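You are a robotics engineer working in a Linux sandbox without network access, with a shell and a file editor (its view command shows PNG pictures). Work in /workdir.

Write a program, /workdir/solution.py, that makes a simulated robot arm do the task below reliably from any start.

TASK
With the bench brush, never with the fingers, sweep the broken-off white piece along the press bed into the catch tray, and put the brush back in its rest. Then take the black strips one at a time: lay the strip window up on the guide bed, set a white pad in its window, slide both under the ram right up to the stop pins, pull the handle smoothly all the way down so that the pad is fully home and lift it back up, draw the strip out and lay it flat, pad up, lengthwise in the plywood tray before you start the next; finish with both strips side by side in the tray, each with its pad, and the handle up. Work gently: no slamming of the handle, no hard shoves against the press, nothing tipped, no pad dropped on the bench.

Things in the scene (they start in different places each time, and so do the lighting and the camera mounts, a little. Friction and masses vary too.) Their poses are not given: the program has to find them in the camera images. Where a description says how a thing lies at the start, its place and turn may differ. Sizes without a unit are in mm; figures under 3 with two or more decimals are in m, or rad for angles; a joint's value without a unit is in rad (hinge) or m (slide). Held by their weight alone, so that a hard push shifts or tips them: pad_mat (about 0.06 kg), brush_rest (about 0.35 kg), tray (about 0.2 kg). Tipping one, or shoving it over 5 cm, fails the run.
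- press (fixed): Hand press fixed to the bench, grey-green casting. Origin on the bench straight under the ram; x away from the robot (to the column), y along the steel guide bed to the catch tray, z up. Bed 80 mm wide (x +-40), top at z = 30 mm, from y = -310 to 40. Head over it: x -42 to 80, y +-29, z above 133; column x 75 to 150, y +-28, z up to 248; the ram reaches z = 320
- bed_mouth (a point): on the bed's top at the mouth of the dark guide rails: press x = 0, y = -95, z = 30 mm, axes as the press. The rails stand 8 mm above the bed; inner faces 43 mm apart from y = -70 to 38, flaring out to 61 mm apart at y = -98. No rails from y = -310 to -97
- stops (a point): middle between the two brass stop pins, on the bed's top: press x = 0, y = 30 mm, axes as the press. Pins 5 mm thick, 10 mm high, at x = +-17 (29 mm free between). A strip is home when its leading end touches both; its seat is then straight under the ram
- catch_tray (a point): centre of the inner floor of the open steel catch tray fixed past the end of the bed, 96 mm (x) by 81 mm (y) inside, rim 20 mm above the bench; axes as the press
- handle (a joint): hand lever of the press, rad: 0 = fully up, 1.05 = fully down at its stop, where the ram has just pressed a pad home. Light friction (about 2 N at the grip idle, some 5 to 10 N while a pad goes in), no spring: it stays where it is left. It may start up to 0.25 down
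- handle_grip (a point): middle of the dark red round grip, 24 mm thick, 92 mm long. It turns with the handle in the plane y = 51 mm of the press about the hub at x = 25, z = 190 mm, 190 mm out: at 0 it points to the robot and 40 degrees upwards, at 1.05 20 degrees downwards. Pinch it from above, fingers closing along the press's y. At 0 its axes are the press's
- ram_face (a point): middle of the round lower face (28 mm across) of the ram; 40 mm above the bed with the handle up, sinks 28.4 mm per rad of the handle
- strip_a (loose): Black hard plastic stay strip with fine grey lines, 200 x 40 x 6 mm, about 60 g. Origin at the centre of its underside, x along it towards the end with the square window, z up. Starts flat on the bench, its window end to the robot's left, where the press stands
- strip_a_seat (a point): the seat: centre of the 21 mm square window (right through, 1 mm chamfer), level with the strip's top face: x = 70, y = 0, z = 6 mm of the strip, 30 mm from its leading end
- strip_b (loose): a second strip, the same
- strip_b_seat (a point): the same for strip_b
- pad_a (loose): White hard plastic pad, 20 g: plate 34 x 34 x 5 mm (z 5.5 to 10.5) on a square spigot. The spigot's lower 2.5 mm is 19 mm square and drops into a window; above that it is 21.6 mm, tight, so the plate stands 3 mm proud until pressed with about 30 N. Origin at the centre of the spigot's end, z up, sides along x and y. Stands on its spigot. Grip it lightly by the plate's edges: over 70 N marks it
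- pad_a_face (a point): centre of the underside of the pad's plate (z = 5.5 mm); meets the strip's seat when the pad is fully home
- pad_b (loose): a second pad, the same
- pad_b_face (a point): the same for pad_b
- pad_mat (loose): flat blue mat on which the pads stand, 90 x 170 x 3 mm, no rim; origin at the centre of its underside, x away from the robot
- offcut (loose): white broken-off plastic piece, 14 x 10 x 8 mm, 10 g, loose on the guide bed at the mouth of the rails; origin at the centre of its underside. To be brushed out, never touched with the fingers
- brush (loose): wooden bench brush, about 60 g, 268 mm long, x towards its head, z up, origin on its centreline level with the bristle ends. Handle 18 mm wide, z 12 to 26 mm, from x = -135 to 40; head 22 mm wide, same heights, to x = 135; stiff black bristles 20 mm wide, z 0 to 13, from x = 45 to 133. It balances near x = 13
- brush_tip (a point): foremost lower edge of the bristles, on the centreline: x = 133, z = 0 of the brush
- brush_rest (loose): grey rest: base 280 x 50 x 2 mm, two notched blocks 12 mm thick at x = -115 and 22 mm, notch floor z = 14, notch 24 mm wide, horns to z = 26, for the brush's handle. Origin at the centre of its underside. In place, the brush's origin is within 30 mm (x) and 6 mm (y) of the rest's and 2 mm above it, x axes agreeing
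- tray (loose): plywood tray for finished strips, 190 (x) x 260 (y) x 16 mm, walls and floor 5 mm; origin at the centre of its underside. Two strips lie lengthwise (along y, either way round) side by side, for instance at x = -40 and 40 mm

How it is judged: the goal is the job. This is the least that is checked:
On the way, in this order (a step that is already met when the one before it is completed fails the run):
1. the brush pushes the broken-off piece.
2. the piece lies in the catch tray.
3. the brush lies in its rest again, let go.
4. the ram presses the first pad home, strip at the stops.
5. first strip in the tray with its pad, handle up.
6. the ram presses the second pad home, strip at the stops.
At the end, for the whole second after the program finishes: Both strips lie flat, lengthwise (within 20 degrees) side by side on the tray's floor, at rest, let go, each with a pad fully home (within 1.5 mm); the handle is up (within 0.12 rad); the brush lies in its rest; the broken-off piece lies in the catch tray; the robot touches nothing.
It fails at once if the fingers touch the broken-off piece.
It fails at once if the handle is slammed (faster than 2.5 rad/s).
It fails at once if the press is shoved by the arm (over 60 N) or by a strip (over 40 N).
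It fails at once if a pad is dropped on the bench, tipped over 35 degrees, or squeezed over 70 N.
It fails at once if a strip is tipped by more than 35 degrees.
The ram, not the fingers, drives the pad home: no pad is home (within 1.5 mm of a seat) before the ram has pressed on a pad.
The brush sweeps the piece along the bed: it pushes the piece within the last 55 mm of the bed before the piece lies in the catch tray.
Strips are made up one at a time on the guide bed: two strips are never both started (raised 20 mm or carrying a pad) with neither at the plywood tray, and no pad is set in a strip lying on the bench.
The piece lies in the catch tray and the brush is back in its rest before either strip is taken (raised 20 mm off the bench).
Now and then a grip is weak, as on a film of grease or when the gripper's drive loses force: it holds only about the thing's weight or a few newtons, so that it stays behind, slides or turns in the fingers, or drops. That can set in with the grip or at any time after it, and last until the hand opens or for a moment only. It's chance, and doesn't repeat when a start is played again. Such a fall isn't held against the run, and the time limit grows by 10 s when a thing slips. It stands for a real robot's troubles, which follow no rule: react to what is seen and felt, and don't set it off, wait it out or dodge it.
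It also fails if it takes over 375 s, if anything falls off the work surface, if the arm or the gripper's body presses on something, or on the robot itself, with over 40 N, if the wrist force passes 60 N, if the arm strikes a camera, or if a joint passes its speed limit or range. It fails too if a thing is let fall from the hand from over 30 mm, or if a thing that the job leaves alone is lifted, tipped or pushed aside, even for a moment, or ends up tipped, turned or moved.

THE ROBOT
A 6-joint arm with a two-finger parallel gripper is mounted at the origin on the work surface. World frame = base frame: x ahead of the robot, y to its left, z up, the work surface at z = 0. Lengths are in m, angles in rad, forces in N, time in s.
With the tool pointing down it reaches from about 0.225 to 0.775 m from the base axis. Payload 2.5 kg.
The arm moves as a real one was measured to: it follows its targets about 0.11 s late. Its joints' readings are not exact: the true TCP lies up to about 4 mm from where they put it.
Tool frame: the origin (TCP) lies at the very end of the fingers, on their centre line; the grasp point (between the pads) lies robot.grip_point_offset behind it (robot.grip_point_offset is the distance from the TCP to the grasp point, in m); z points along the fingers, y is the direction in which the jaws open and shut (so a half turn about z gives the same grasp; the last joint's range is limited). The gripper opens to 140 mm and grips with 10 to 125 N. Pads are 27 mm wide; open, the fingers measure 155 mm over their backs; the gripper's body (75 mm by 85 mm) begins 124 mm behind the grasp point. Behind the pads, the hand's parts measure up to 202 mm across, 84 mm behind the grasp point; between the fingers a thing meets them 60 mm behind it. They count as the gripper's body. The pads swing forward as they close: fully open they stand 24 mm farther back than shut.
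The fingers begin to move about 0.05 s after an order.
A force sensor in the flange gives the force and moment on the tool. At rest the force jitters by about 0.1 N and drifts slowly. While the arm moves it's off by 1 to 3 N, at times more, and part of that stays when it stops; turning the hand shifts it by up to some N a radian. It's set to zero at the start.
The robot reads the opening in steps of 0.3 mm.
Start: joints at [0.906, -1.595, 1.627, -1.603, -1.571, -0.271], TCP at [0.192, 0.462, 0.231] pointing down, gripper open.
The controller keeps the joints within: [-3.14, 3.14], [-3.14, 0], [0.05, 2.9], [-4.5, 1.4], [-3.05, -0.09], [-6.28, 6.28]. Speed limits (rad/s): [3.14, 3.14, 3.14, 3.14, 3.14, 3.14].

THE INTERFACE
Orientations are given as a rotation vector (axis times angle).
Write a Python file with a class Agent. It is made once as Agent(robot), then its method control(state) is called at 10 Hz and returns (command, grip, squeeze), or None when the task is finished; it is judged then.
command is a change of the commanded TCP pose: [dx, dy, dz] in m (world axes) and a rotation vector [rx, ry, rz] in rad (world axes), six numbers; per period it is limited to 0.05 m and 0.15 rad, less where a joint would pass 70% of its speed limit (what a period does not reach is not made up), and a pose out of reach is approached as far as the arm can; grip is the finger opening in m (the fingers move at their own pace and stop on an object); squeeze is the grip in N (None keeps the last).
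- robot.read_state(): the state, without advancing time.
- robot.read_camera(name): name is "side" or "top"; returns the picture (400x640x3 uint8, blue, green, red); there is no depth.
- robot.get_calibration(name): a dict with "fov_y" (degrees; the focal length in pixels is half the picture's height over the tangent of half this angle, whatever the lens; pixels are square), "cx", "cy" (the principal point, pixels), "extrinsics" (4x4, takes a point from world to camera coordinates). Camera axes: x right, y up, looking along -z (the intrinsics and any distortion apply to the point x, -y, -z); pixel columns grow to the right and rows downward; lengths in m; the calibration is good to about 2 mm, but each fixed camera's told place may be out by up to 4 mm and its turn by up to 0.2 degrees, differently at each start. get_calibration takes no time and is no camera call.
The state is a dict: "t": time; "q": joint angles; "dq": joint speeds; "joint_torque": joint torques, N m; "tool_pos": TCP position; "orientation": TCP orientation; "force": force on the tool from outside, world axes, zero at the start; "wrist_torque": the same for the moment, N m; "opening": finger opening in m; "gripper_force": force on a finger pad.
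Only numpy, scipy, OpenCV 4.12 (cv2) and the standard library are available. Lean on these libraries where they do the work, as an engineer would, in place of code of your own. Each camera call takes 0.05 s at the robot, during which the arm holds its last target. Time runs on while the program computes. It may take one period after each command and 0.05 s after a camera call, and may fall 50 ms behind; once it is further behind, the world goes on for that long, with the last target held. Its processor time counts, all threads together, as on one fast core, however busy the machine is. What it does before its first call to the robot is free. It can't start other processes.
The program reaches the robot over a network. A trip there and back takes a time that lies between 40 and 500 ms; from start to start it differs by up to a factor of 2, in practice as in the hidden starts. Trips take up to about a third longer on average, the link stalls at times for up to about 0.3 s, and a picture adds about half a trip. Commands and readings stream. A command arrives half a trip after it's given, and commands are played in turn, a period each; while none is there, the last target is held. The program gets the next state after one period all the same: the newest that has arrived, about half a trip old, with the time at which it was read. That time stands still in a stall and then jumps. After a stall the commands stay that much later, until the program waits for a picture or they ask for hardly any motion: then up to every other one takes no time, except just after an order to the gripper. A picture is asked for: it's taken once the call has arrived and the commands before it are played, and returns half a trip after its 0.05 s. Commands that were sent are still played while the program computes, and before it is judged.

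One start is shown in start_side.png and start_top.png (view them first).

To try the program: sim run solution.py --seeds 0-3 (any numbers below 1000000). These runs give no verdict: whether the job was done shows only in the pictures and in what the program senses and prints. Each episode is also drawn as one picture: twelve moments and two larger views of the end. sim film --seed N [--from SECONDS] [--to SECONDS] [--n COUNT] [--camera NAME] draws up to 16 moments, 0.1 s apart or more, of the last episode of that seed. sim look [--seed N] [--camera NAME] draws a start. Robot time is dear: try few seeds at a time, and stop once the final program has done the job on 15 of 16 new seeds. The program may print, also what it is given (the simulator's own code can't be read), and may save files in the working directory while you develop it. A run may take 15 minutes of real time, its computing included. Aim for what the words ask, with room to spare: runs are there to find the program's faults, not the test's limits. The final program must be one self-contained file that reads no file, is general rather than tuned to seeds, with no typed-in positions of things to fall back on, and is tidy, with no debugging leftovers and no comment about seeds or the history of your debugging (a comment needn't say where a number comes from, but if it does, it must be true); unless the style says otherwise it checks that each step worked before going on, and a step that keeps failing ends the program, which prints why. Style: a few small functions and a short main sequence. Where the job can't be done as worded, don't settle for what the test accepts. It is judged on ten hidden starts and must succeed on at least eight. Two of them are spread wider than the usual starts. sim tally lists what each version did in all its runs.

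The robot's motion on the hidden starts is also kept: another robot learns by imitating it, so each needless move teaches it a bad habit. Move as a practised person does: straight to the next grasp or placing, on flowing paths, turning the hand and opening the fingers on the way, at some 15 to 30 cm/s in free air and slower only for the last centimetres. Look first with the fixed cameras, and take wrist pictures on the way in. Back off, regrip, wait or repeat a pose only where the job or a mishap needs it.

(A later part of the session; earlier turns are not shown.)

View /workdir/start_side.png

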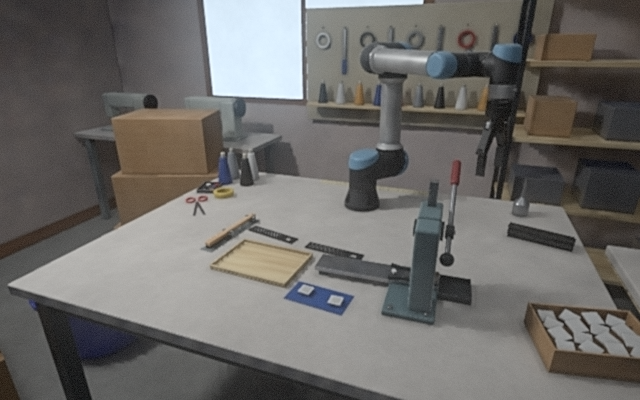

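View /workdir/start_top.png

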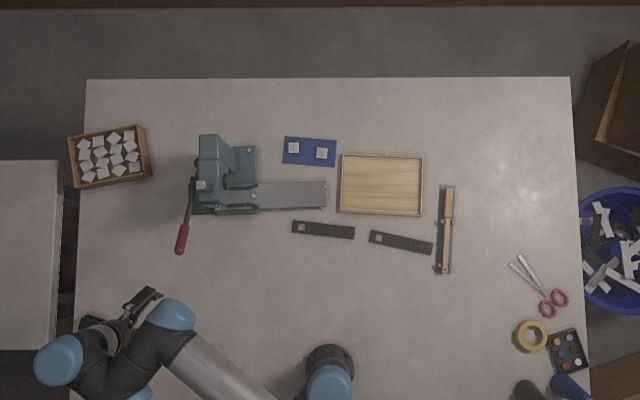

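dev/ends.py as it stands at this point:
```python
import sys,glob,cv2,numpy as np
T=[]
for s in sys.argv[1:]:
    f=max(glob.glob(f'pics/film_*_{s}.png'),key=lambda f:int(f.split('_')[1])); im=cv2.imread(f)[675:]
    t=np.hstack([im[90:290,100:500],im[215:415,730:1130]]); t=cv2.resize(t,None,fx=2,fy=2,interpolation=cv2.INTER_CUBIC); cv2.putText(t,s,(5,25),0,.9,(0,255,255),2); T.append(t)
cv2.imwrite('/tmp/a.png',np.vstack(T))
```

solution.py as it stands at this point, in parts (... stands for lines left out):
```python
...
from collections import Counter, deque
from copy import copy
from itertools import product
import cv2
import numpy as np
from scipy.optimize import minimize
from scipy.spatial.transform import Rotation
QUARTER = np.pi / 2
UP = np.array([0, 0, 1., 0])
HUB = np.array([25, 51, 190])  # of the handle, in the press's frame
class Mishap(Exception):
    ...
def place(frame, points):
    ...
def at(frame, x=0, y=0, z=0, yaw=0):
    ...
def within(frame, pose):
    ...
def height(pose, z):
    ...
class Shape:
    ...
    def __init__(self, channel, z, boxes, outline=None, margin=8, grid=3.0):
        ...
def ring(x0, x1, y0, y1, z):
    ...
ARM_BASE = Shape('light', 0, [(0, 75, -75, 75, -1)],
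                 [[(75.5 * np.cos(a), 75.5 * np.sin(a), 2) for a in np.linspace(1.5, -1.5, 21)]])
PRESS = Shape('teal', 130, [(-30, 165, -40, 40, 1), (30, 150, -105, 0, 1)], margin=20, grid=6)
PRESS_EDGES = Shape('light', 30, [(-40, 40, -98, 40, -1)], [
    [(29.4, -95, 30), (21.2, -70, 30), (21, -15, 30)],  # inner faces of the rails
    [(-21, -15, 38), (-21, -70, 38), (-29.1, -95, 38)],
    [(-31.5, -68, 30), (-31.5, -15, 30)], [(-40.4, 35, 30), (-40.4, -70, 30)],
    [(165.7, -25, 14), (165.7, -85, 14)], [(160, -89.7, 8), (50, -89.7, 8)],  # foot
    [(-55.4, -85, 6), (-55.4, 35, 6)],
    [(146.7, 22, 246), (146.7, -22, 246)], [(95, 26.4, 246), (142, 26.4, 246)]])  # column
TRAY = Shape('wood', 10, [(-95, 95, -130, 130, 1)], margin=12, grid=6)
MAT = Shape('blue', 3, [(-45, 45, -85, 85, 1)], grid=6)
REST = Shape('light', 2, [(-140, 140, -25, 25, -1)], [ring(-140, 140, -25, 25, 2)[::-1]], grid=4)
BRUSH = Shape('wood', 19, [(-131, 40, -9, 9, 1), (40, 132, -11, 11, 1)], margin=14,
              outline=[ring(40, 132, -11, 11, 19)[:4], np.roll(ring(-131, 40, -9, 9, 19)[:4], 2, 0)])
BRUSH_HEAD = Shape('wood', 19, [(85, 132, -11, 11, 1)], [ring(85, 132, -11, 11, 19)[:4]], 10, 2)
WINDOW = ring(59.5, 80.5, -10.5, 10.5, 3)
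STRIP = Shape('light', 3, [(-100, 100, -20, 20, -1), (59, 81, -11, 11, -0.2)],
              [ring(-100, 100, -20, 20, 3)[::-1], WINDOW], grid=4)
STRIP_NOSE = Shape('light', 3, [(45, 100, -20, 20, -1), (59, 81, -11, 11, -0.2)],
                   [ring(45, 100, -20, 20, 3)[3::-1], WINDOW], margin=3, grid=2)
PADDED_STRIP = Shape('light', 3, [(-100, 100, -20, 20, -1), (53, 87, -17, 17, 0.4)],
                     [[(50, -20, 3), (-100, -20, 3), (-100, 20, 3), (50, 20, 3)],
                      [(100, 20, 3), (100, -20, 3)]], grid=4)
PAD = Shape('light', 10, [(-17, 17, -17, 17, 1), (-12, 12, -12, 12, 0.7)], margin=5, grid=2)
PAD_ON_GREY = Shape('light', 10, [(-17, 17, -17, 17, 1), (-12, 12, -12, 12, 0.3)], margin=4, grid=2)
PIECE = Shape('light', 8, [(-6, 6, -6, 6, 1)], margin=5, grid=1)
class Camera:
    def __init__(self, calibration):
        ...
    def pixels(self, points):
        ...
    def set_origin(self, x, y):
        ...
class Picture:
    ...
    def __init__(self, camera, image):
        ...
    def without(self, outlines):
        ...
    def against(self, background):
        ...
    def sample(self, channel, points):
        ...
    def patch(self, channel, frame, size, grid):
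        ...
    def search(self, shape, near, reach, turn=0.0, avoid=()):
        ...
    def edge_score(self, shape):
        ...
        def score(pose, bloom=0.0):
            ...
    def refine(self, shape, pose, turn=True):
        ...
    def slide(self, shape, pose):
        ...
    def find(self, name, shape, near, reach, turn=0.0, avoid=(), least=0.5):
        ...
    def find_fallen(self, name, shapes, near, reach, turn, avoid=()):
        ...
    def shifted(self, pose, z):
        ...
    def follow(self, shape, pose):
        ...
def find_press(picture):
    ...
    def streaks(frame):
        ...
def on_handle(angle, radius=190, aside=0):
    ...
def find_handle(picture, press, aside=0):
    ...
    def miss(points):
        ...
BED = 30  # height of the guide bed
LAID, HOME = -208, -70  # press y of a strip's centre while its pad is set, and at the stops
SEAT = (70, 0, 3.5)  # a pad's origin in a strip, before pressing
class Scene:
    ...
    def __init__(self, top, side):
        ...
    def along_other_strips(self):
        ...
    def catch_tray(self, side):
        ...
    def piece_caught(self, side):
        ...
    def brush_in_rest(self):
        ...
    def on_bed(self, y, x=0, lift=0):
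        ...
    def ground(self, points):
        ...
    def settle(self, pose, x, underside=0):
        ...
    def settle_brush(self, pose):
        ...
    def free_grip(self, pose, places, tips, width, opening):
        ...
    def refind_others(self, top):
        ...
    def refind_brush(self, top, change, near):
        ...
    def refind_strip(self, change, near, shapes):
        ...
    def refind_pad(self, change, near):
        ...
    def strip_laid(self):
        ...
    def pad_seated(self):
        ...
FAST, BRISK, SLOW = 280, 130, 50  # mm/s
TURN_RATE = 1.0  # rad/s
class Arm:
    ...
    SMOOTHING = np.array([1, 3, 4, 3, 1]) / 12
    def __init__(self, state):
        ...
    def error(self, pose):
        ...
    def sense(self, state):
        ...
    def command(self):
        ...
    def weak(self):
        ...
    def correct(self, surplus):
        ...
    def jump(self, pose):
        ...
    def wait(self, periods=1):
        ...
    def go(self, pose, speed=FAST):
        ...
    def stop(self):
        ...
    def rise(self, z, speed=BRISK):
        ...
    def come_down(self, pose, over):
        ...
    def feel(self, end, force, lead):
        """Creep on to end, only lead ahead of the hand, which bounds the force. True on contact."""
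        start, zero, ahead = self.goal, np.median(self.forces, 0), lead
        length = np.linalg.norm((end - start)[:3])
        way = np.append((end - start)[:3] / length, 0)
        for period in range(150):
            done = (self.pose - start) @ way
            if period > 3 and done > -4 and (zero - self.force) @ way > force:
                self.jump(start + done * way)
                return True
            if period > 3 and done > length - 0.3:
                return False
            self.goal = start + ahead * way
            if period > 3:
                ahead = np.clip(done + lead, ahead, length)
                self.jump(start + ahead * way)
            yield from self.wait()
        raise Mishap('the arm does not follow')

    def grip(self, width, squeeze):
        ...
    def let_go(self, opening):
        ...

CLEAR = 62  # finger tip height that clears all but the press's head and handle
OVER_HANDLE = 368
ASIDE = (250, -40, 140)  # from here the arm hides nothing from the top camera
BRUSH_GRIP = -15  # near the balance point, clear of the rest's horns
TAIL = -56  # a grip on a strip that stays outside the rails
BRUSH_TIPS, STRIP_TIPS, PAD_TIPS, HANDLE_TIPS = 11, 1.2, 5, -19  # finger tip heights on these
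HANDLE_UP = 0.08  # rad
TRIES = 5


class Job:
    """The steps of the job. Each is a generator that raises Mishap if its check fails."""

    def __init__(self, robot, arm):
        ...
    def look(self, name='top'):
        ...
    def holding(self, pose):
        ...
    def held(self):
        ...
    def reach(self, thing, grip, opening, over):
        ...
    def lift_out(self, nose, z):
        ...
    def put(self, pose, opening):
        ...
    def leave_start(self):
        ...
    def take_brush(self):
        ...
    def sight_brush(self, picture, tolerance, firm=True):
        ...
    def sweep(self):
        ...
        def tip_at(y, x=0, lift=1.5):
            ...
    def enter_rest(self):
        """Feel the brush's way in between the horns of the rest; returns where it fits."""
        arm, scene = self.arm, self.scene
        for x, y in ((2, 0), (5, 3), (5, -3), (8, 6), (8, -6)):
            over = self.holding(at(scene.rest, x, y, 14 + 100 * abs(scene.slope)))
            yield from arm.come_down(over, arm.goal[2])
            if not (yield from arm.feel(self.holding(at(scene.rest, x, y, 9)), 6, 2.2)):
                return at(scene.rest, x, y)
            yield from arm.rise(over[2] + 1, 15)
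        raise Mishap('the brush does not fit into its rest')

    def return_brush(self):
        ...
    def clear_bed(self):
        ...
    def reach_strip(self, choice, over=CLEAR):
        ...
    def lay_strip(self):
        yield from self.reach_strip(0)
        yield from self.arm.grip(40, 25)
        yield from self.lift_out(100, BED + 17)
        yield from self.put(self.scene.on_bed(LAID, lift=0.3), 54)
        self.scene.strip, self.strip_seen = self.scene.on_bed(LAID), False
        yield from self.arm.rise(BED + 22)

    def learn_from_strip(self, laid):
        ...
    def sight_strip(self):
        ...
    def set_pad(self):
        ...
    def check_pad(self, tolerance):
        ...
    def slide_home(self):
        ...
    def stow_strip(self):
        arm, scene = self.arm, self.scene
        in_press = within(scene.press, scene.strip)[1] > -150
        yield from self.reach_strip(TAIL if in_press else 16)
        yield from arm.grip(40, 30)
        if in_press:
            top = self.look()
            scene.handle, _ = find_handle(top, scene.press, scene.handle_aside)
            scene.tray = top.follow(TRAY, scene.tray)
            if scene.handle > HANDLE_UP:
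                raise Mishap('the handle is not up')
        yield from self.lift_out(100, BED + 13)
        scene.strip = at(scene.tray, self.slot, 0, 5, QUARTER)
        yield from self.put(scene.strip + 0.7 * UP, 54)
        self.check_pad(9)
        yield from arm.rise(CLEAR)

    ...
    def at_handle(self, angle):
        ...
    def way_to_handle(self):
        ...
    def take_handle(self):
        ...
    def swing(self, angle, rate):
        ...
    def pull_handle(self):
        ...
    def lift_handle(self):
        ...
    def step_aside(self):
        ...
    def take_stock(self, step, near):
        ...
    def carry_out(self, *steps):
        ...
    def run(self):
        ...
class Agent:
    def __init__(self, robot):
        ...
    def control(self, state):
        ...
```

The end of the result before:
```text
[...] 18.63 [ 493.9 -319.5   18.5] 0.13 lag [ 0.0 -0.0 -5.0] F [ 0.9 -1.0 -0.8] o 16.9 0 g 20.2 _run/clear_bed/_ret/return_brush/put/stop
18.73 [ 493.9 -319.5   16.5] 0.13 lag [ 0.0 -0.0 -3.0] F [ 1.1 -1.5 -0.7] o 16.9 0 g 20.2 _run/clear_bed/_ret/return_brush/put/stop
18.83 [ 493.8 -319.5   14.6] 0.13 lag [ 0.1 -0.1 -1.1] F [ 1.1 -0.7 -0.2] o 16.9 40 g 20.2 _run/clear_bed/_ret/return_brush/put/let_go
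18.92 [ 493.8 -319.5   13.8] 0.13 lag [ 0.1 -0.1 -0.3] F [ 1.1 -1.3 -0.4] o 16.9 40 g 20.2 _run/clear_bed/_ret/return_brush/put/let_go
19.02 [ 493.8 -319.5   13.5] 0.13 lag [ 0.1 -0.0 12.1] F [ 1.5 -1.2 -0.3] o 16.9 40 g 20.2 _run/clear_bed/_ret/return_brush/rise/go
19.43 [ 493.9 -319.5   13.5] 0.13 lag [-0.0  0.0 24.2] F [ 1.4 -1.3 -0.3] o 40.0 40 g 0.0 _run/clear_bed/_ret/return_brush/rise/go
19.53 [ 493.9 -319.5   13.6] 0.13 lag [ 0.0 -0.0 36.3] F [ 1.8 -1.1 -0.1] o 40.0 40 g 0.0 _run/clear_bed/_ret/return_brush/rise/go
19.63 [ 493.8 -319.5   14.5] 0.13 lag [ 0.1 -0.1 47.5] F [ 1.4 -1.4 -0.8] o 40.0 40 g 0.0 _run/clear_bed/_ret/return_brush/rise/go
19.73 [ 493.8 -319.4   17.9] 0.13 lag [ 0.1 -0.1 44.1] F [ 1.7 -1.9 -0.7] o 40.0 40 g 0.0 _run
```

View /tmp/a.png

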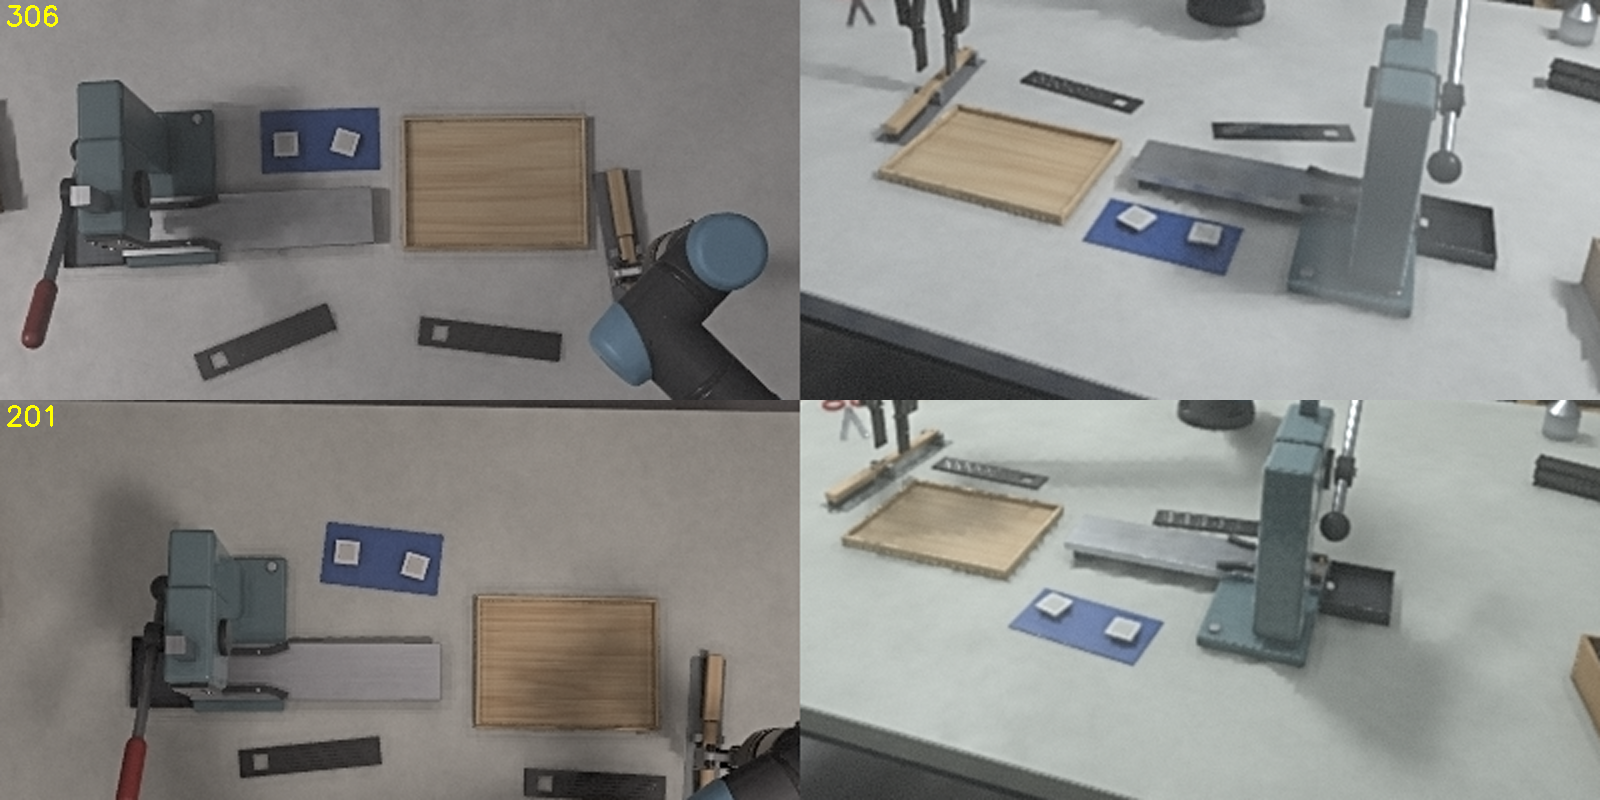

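```bash
cd /workdir && python3 - <<'E'
s=open('solution.py').read()
def R(a,b):
    global s
    assert s.count(a)==1,a
    s=s.replace(a,b)
R("""            yield from arm.rise(over[2] + 1, 15)
""","""            yield from arm.rise(over[2])
            yield from arm.stop()
""")
R("self.scene.on_bed(LAID, lift=0.3)","self.scene.on_bed(LAID, lift=SAG)")
R("scene.strip + 0.7 * UP","scene.strip + SAG * UP")
R("HANDLE_UP = 0.08","SAG = 1.5  # room left under a strip when letting go, in case it has sunk in the fingers\nHANDLE_UP = 0.08")
open('solution.py','w').write(s)
E
sim run solution.py --seeds 400-403 | grep -v drawn; python3 dev/ends.py 400 401 402 403
```

View /tmp/a.png

```text
seed 400: ran (100.72 s, 0.97 s of it while the program computed)
  peaks (forces smoothed over 0.04 s; joint_speed as a share of its limit): {'wrist_N': 26.2, 'joint_speed': 0.36}
  printed:
    clear_bed: it slipped out of the fingers
    lay_strip: it slipped out of the fingers
seed 401: ran (86.61 s, 0.89 s of it while the program computed)
  peaks (forces smoothed over 0.04 s; joint_speed as a share of its limit): {'wrist_N': 25.33, 'joint_speed': 0.36}
  printed:
    set_pad: the pad did not drop into the window
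seed 402: ran (95.45 s, 0.82 s of it while the program computed)
  peaks (forces smoothed over 0.04 s; joint_speed as a share of its limit): {'wrist_N': 26.99, 'joint_speed': 0.37}
  printed:
    stow_strip: it slipped out of the fingers
seed 403: ran (94.72 s, 0.79 s of it while the program computed)
  peaks (forces smoothed over 0.04 s; joint_speed as a share of its limit): {'wrist_N': 24.64, 'joint_speed': 0.36}
  printed:
    stow_strip: it slipped out of the fingers
4 run
```

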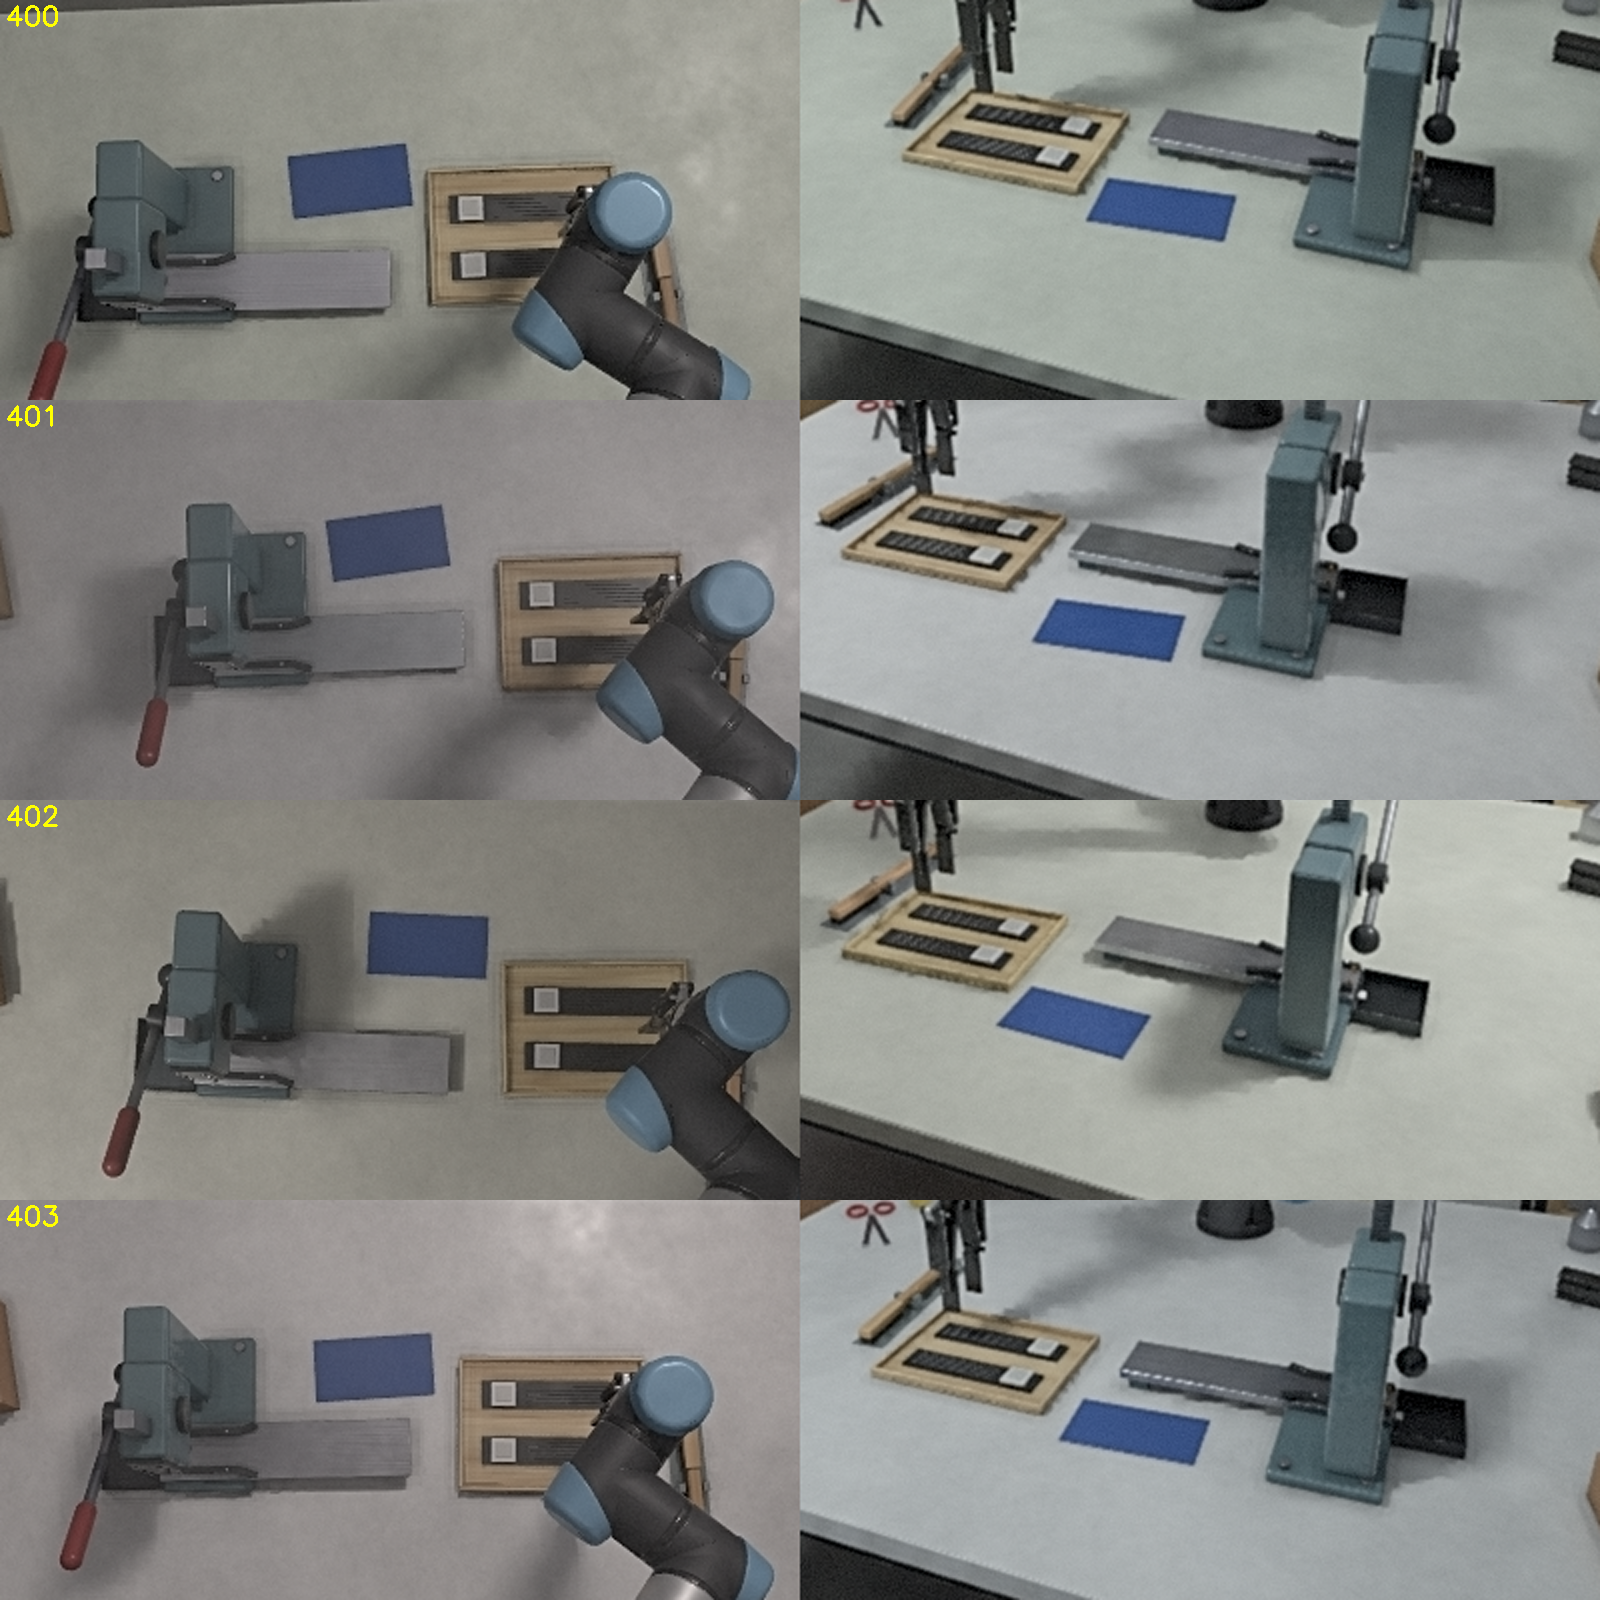

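```bash
cd /workdir && sim run solution.py --seeds 404-407 | grep -v drawn; python3 dev/ends.py 404 405 406 407
```

View /tmp/a.png

```text
seed 404: ran (109.79 s, 0.83 s of it while the program computed)
  peaks (forces smoothed over 0.04 s; joint_speed as a share of its limit): {'wrist_N': 25.21, 'joint_speed': 0.37}
  printed:
    slide_home: the arm does not follow
    slide_home: the strip is not at the stops
seed 405: ran (88.43 s, 0.76 s of it while the program computed)
  peaks (forces smoothed over 0.04 s; joint_speed as a share of its limit): {'wrist_N': 27.26, 'joint_speed': 0.35}
seed 406: ran (87.03 s, 0.75 s of it while the program computed)
  peaks (forces smoothed over 0.04 s; joint_speed as a share of its limit): {'wrist_N': 24.48, 'joint_speed': 0.38}
seed 407: ran (86.77 s, 0.8 s of it while the program computed)
  peaks (forces smoothed over 0.04 s; joint_speed as a share of its limit): {'wrist_N': 28.59, 'joint_speed': 0.36}
4 run
```

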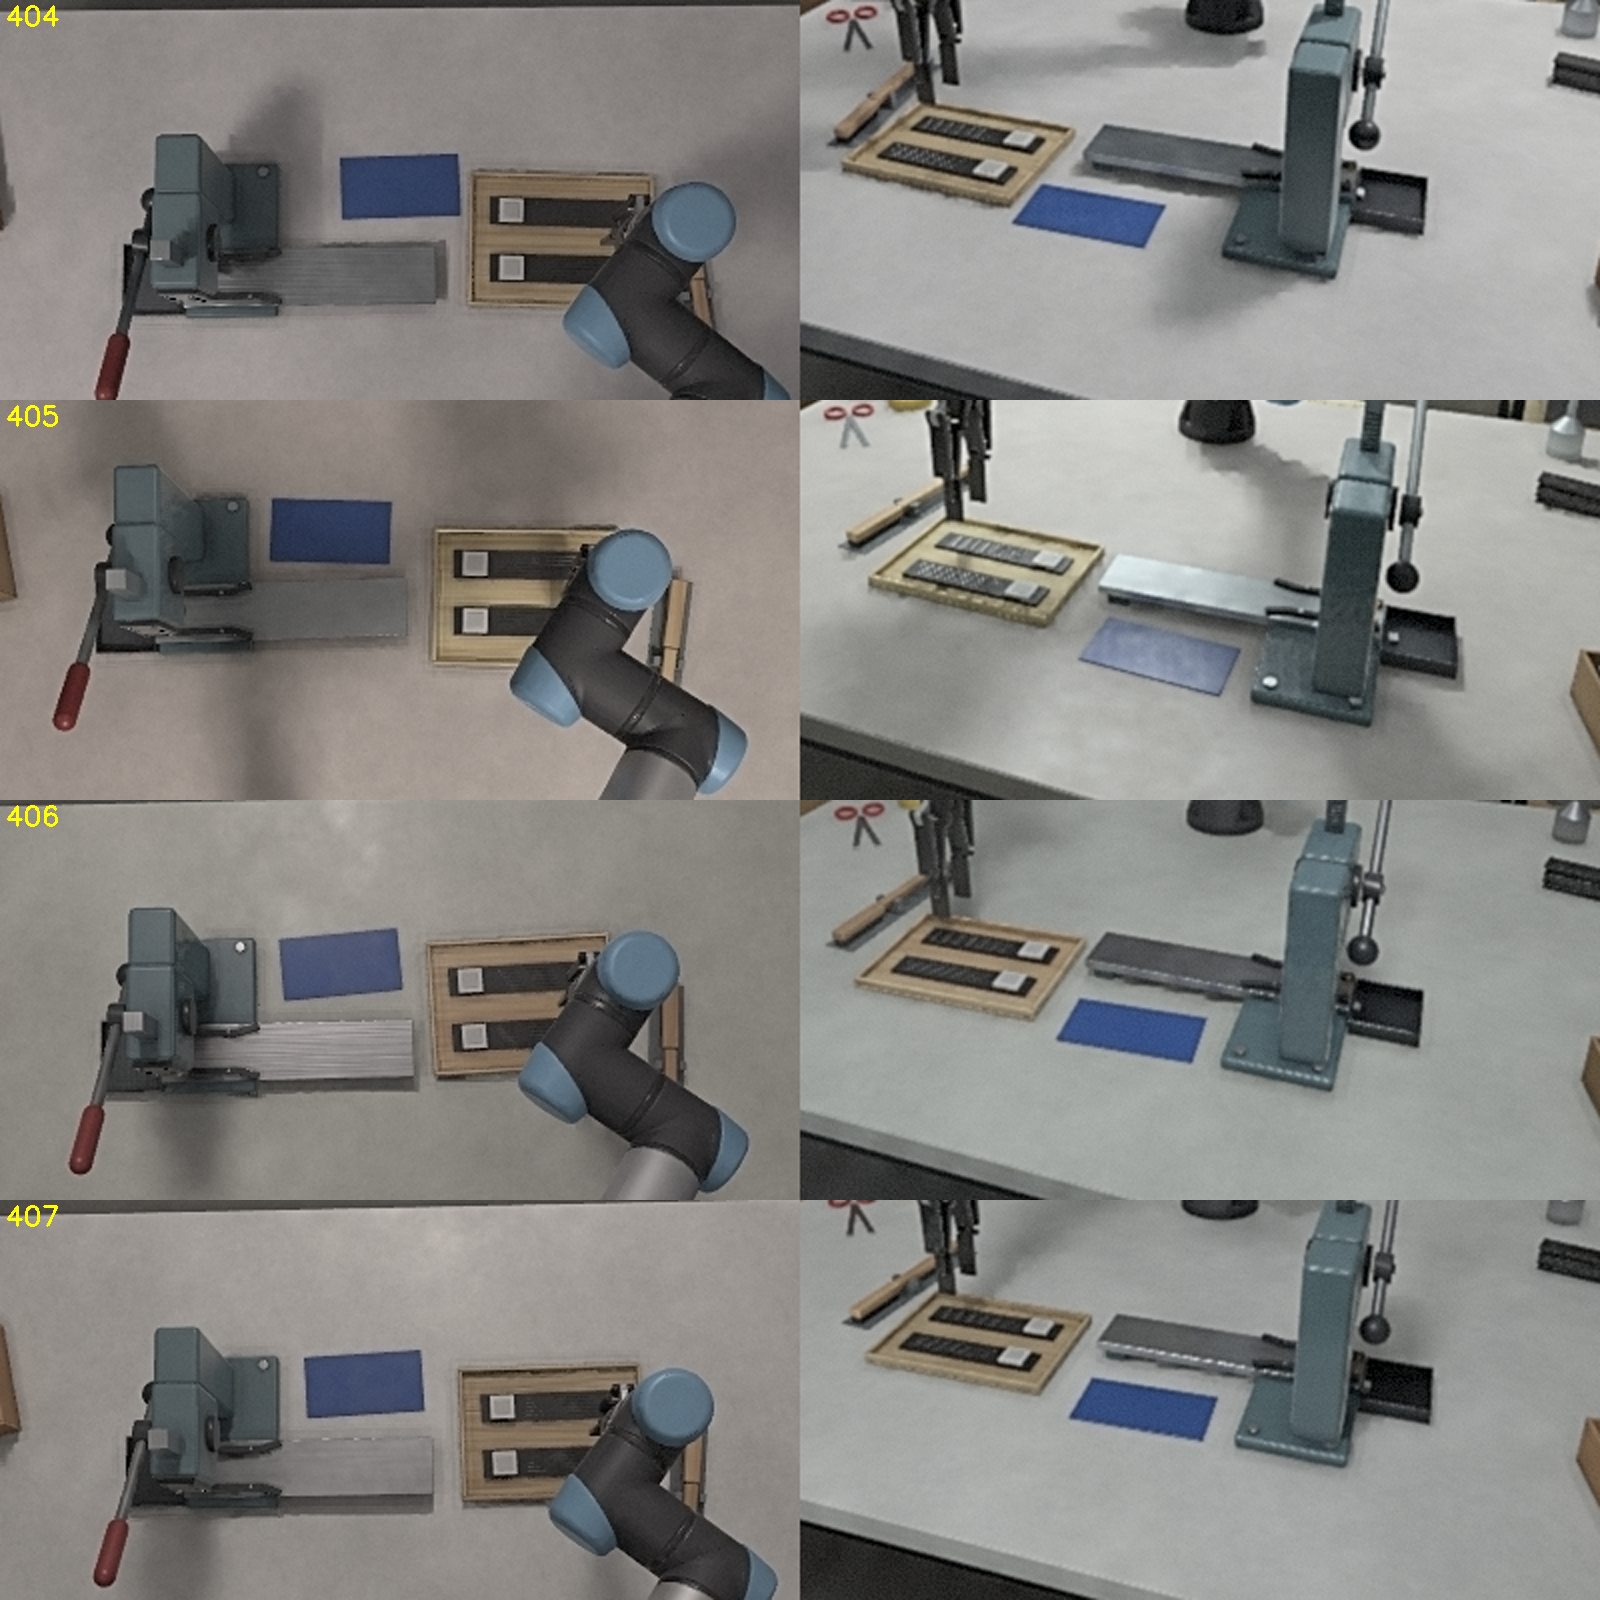

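```bash
cd /workdir && python3 - <<'E'
s=open('solution.py').read()
def R(a,b):
    global s
    assert s.count(a)==1,a
    s=s.replace(a,b)
R("start, zero, ahead = self.goal, np.median(self.forces, 0), lead","start, zero, ahead, at_end = self.goal, np.median(self.forces, 0), lead, 0")
R("""            if period > 3 and done > length - 0.3:
""","""            at_end += ahead == length
            if period > 3 and done > length - 0.3 or at_end > 12:
""")
open('solution.py','w').write(s)
E
sed -n '/def feel/,/does not follow/p' solution.py; sim run solution.py --seeds 500-503 | grep -v drawn; python3 dev/ends.py 500 501 502 503
```

View /tmp/a.png

```text
    def feel(self, end, force, lead):
        """Creep on to end, only lead ahead of the hand, which bounds the force. True on contact."""
        start, zero, ahead, at_end = self.goal, np.median(self.forces, 0), lead, 0
        length = np.linalg.norm((end - start)[:3])
        way = np.append((end - start)[:3] / length, 0)
        for period in range(150):
            done = (self.pose - start) @ way
            if period > 3 and done > -4 and (zero - self.force) @ way > force:
                self.jump(start + done * way)
                return True
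            at_end += ahead == length
            if period > 3 and done > length - 0.3 or at_end > 12:
                return False
            self.goal = start + ahead * way
            if period > 3:
                ahead = np.clip(done + lead, ahead, length)
                self.jump(start + ahead * way)
            yield from self.wait()
        raise Mishap('the arm does not follow')
seed 500: ran (96.91 s, 1.07 s of it while the program computed)
  peaks (forces smoothed over 0.04 s; joint_speed as a share of its limit): {'wrist_N': 27.13, 'joint_speed': 0.35}
  printed:
    clear_bed: it slipped out of the fingers
    clear_bed: it slipped out of the fingers
seed 501: ran (88.38 s, 0.81 s of it while the program computed)
  peaks (forces smoothed over 0.04 s; joint_speed as a share of its limit): {'wrist_N': 22.2, 'joint_speed': 0.38}
seed 502: ran (86.04 s, 0.79 s of it while the program computed)
  peaks (forces smoothed over 0.04 s; joint_speed as a share of its limit): {'wrist_N': 25.32, 'joint_speed': 0.39}
seed 503: ran (95.77 s, 0.84 s of it while the program computed)
  peaks (forces smoothed over 0.04 s; joint_speed as a share of its limit): {'wrist_N': 27.61, 'joint_speed': 0.37}
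  printed:
    lay_strip: it slipped out of the fingers
    lay_strip: it slipped out of the fingers
4 run
```

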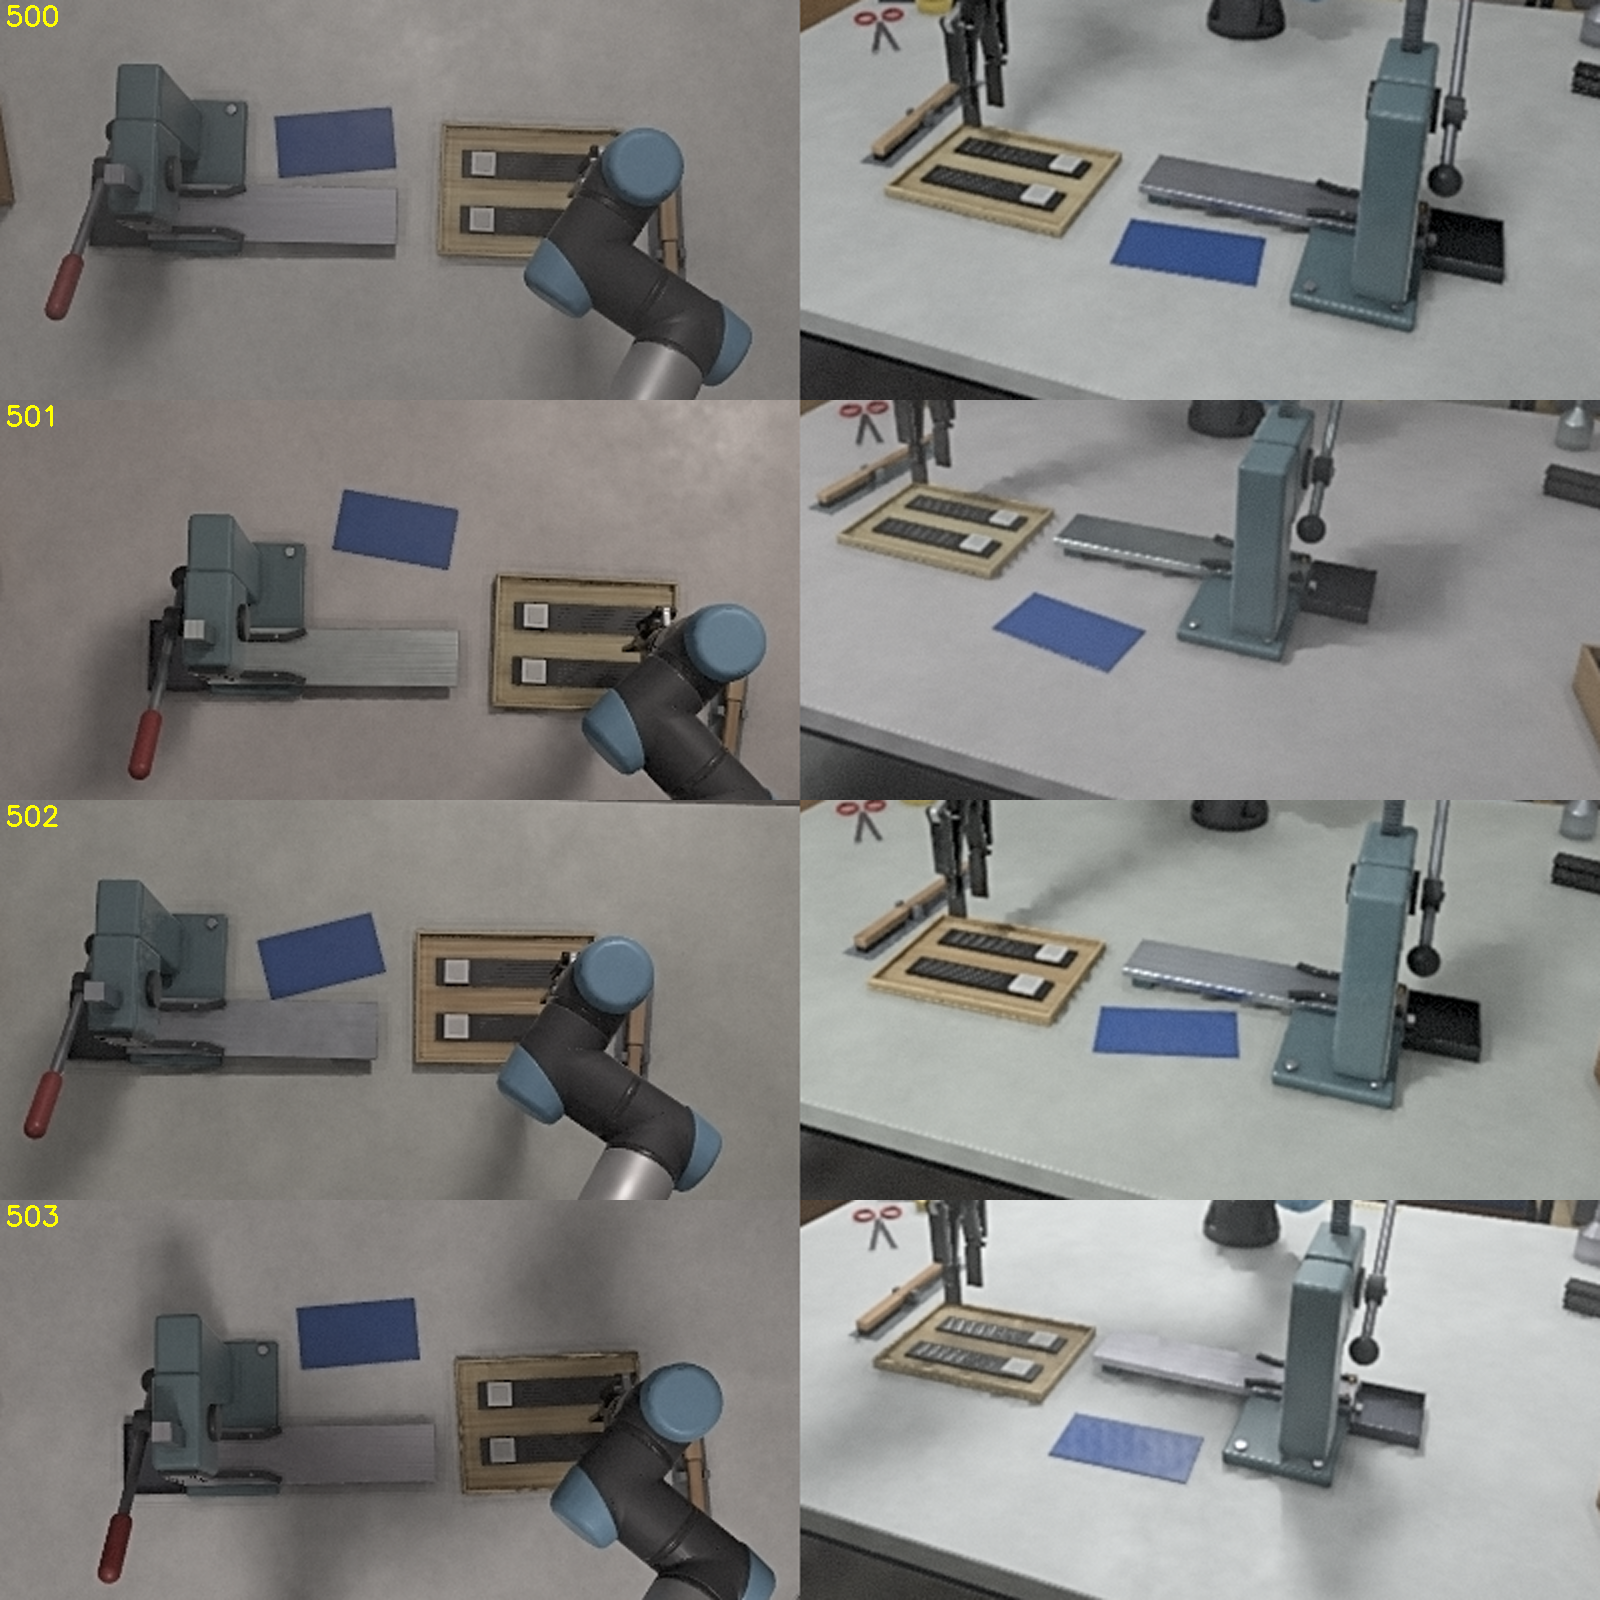

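```bash
cd /workdir && sim run solution.py --seeds 504-507 | grep -v drawn; python3 dev/ends.py 504 505 506 507
```

View /tmp/a.png

```text
seed 504: ran (82.75 s, 0.76 s of it while the program computed)
  peaks (forces smoothed over 0.04 s; joint_speed as a share of its limit): {'wrist_N': 25.86, 'joint_speed': 0.36}
seed 505: ran (84.96 s, 0.75 s of it while the program computed)
  peaks (forces smoothed over 0.04 s; joint_speed as a share of its limit): {'wrist_N': 26.21, 'joint_speed': 0.36}
seed 506: ran (85.04 s, 0.78 s of it while the program computed)
  peaks (forces smoothed over 0.04 s; joint_speed as a share of its limit): {'wrist_N': 30.12, 'joint_speed': 0.37}
seed 507: ran (86.12 s, 0.74 s of it while the program computed)
  peaks (forces smoothed over 0.04 s; joint_speed as a share of its limit): {'wrist_N': 26.59, 'joint_speed': 0.36}
4 run
```

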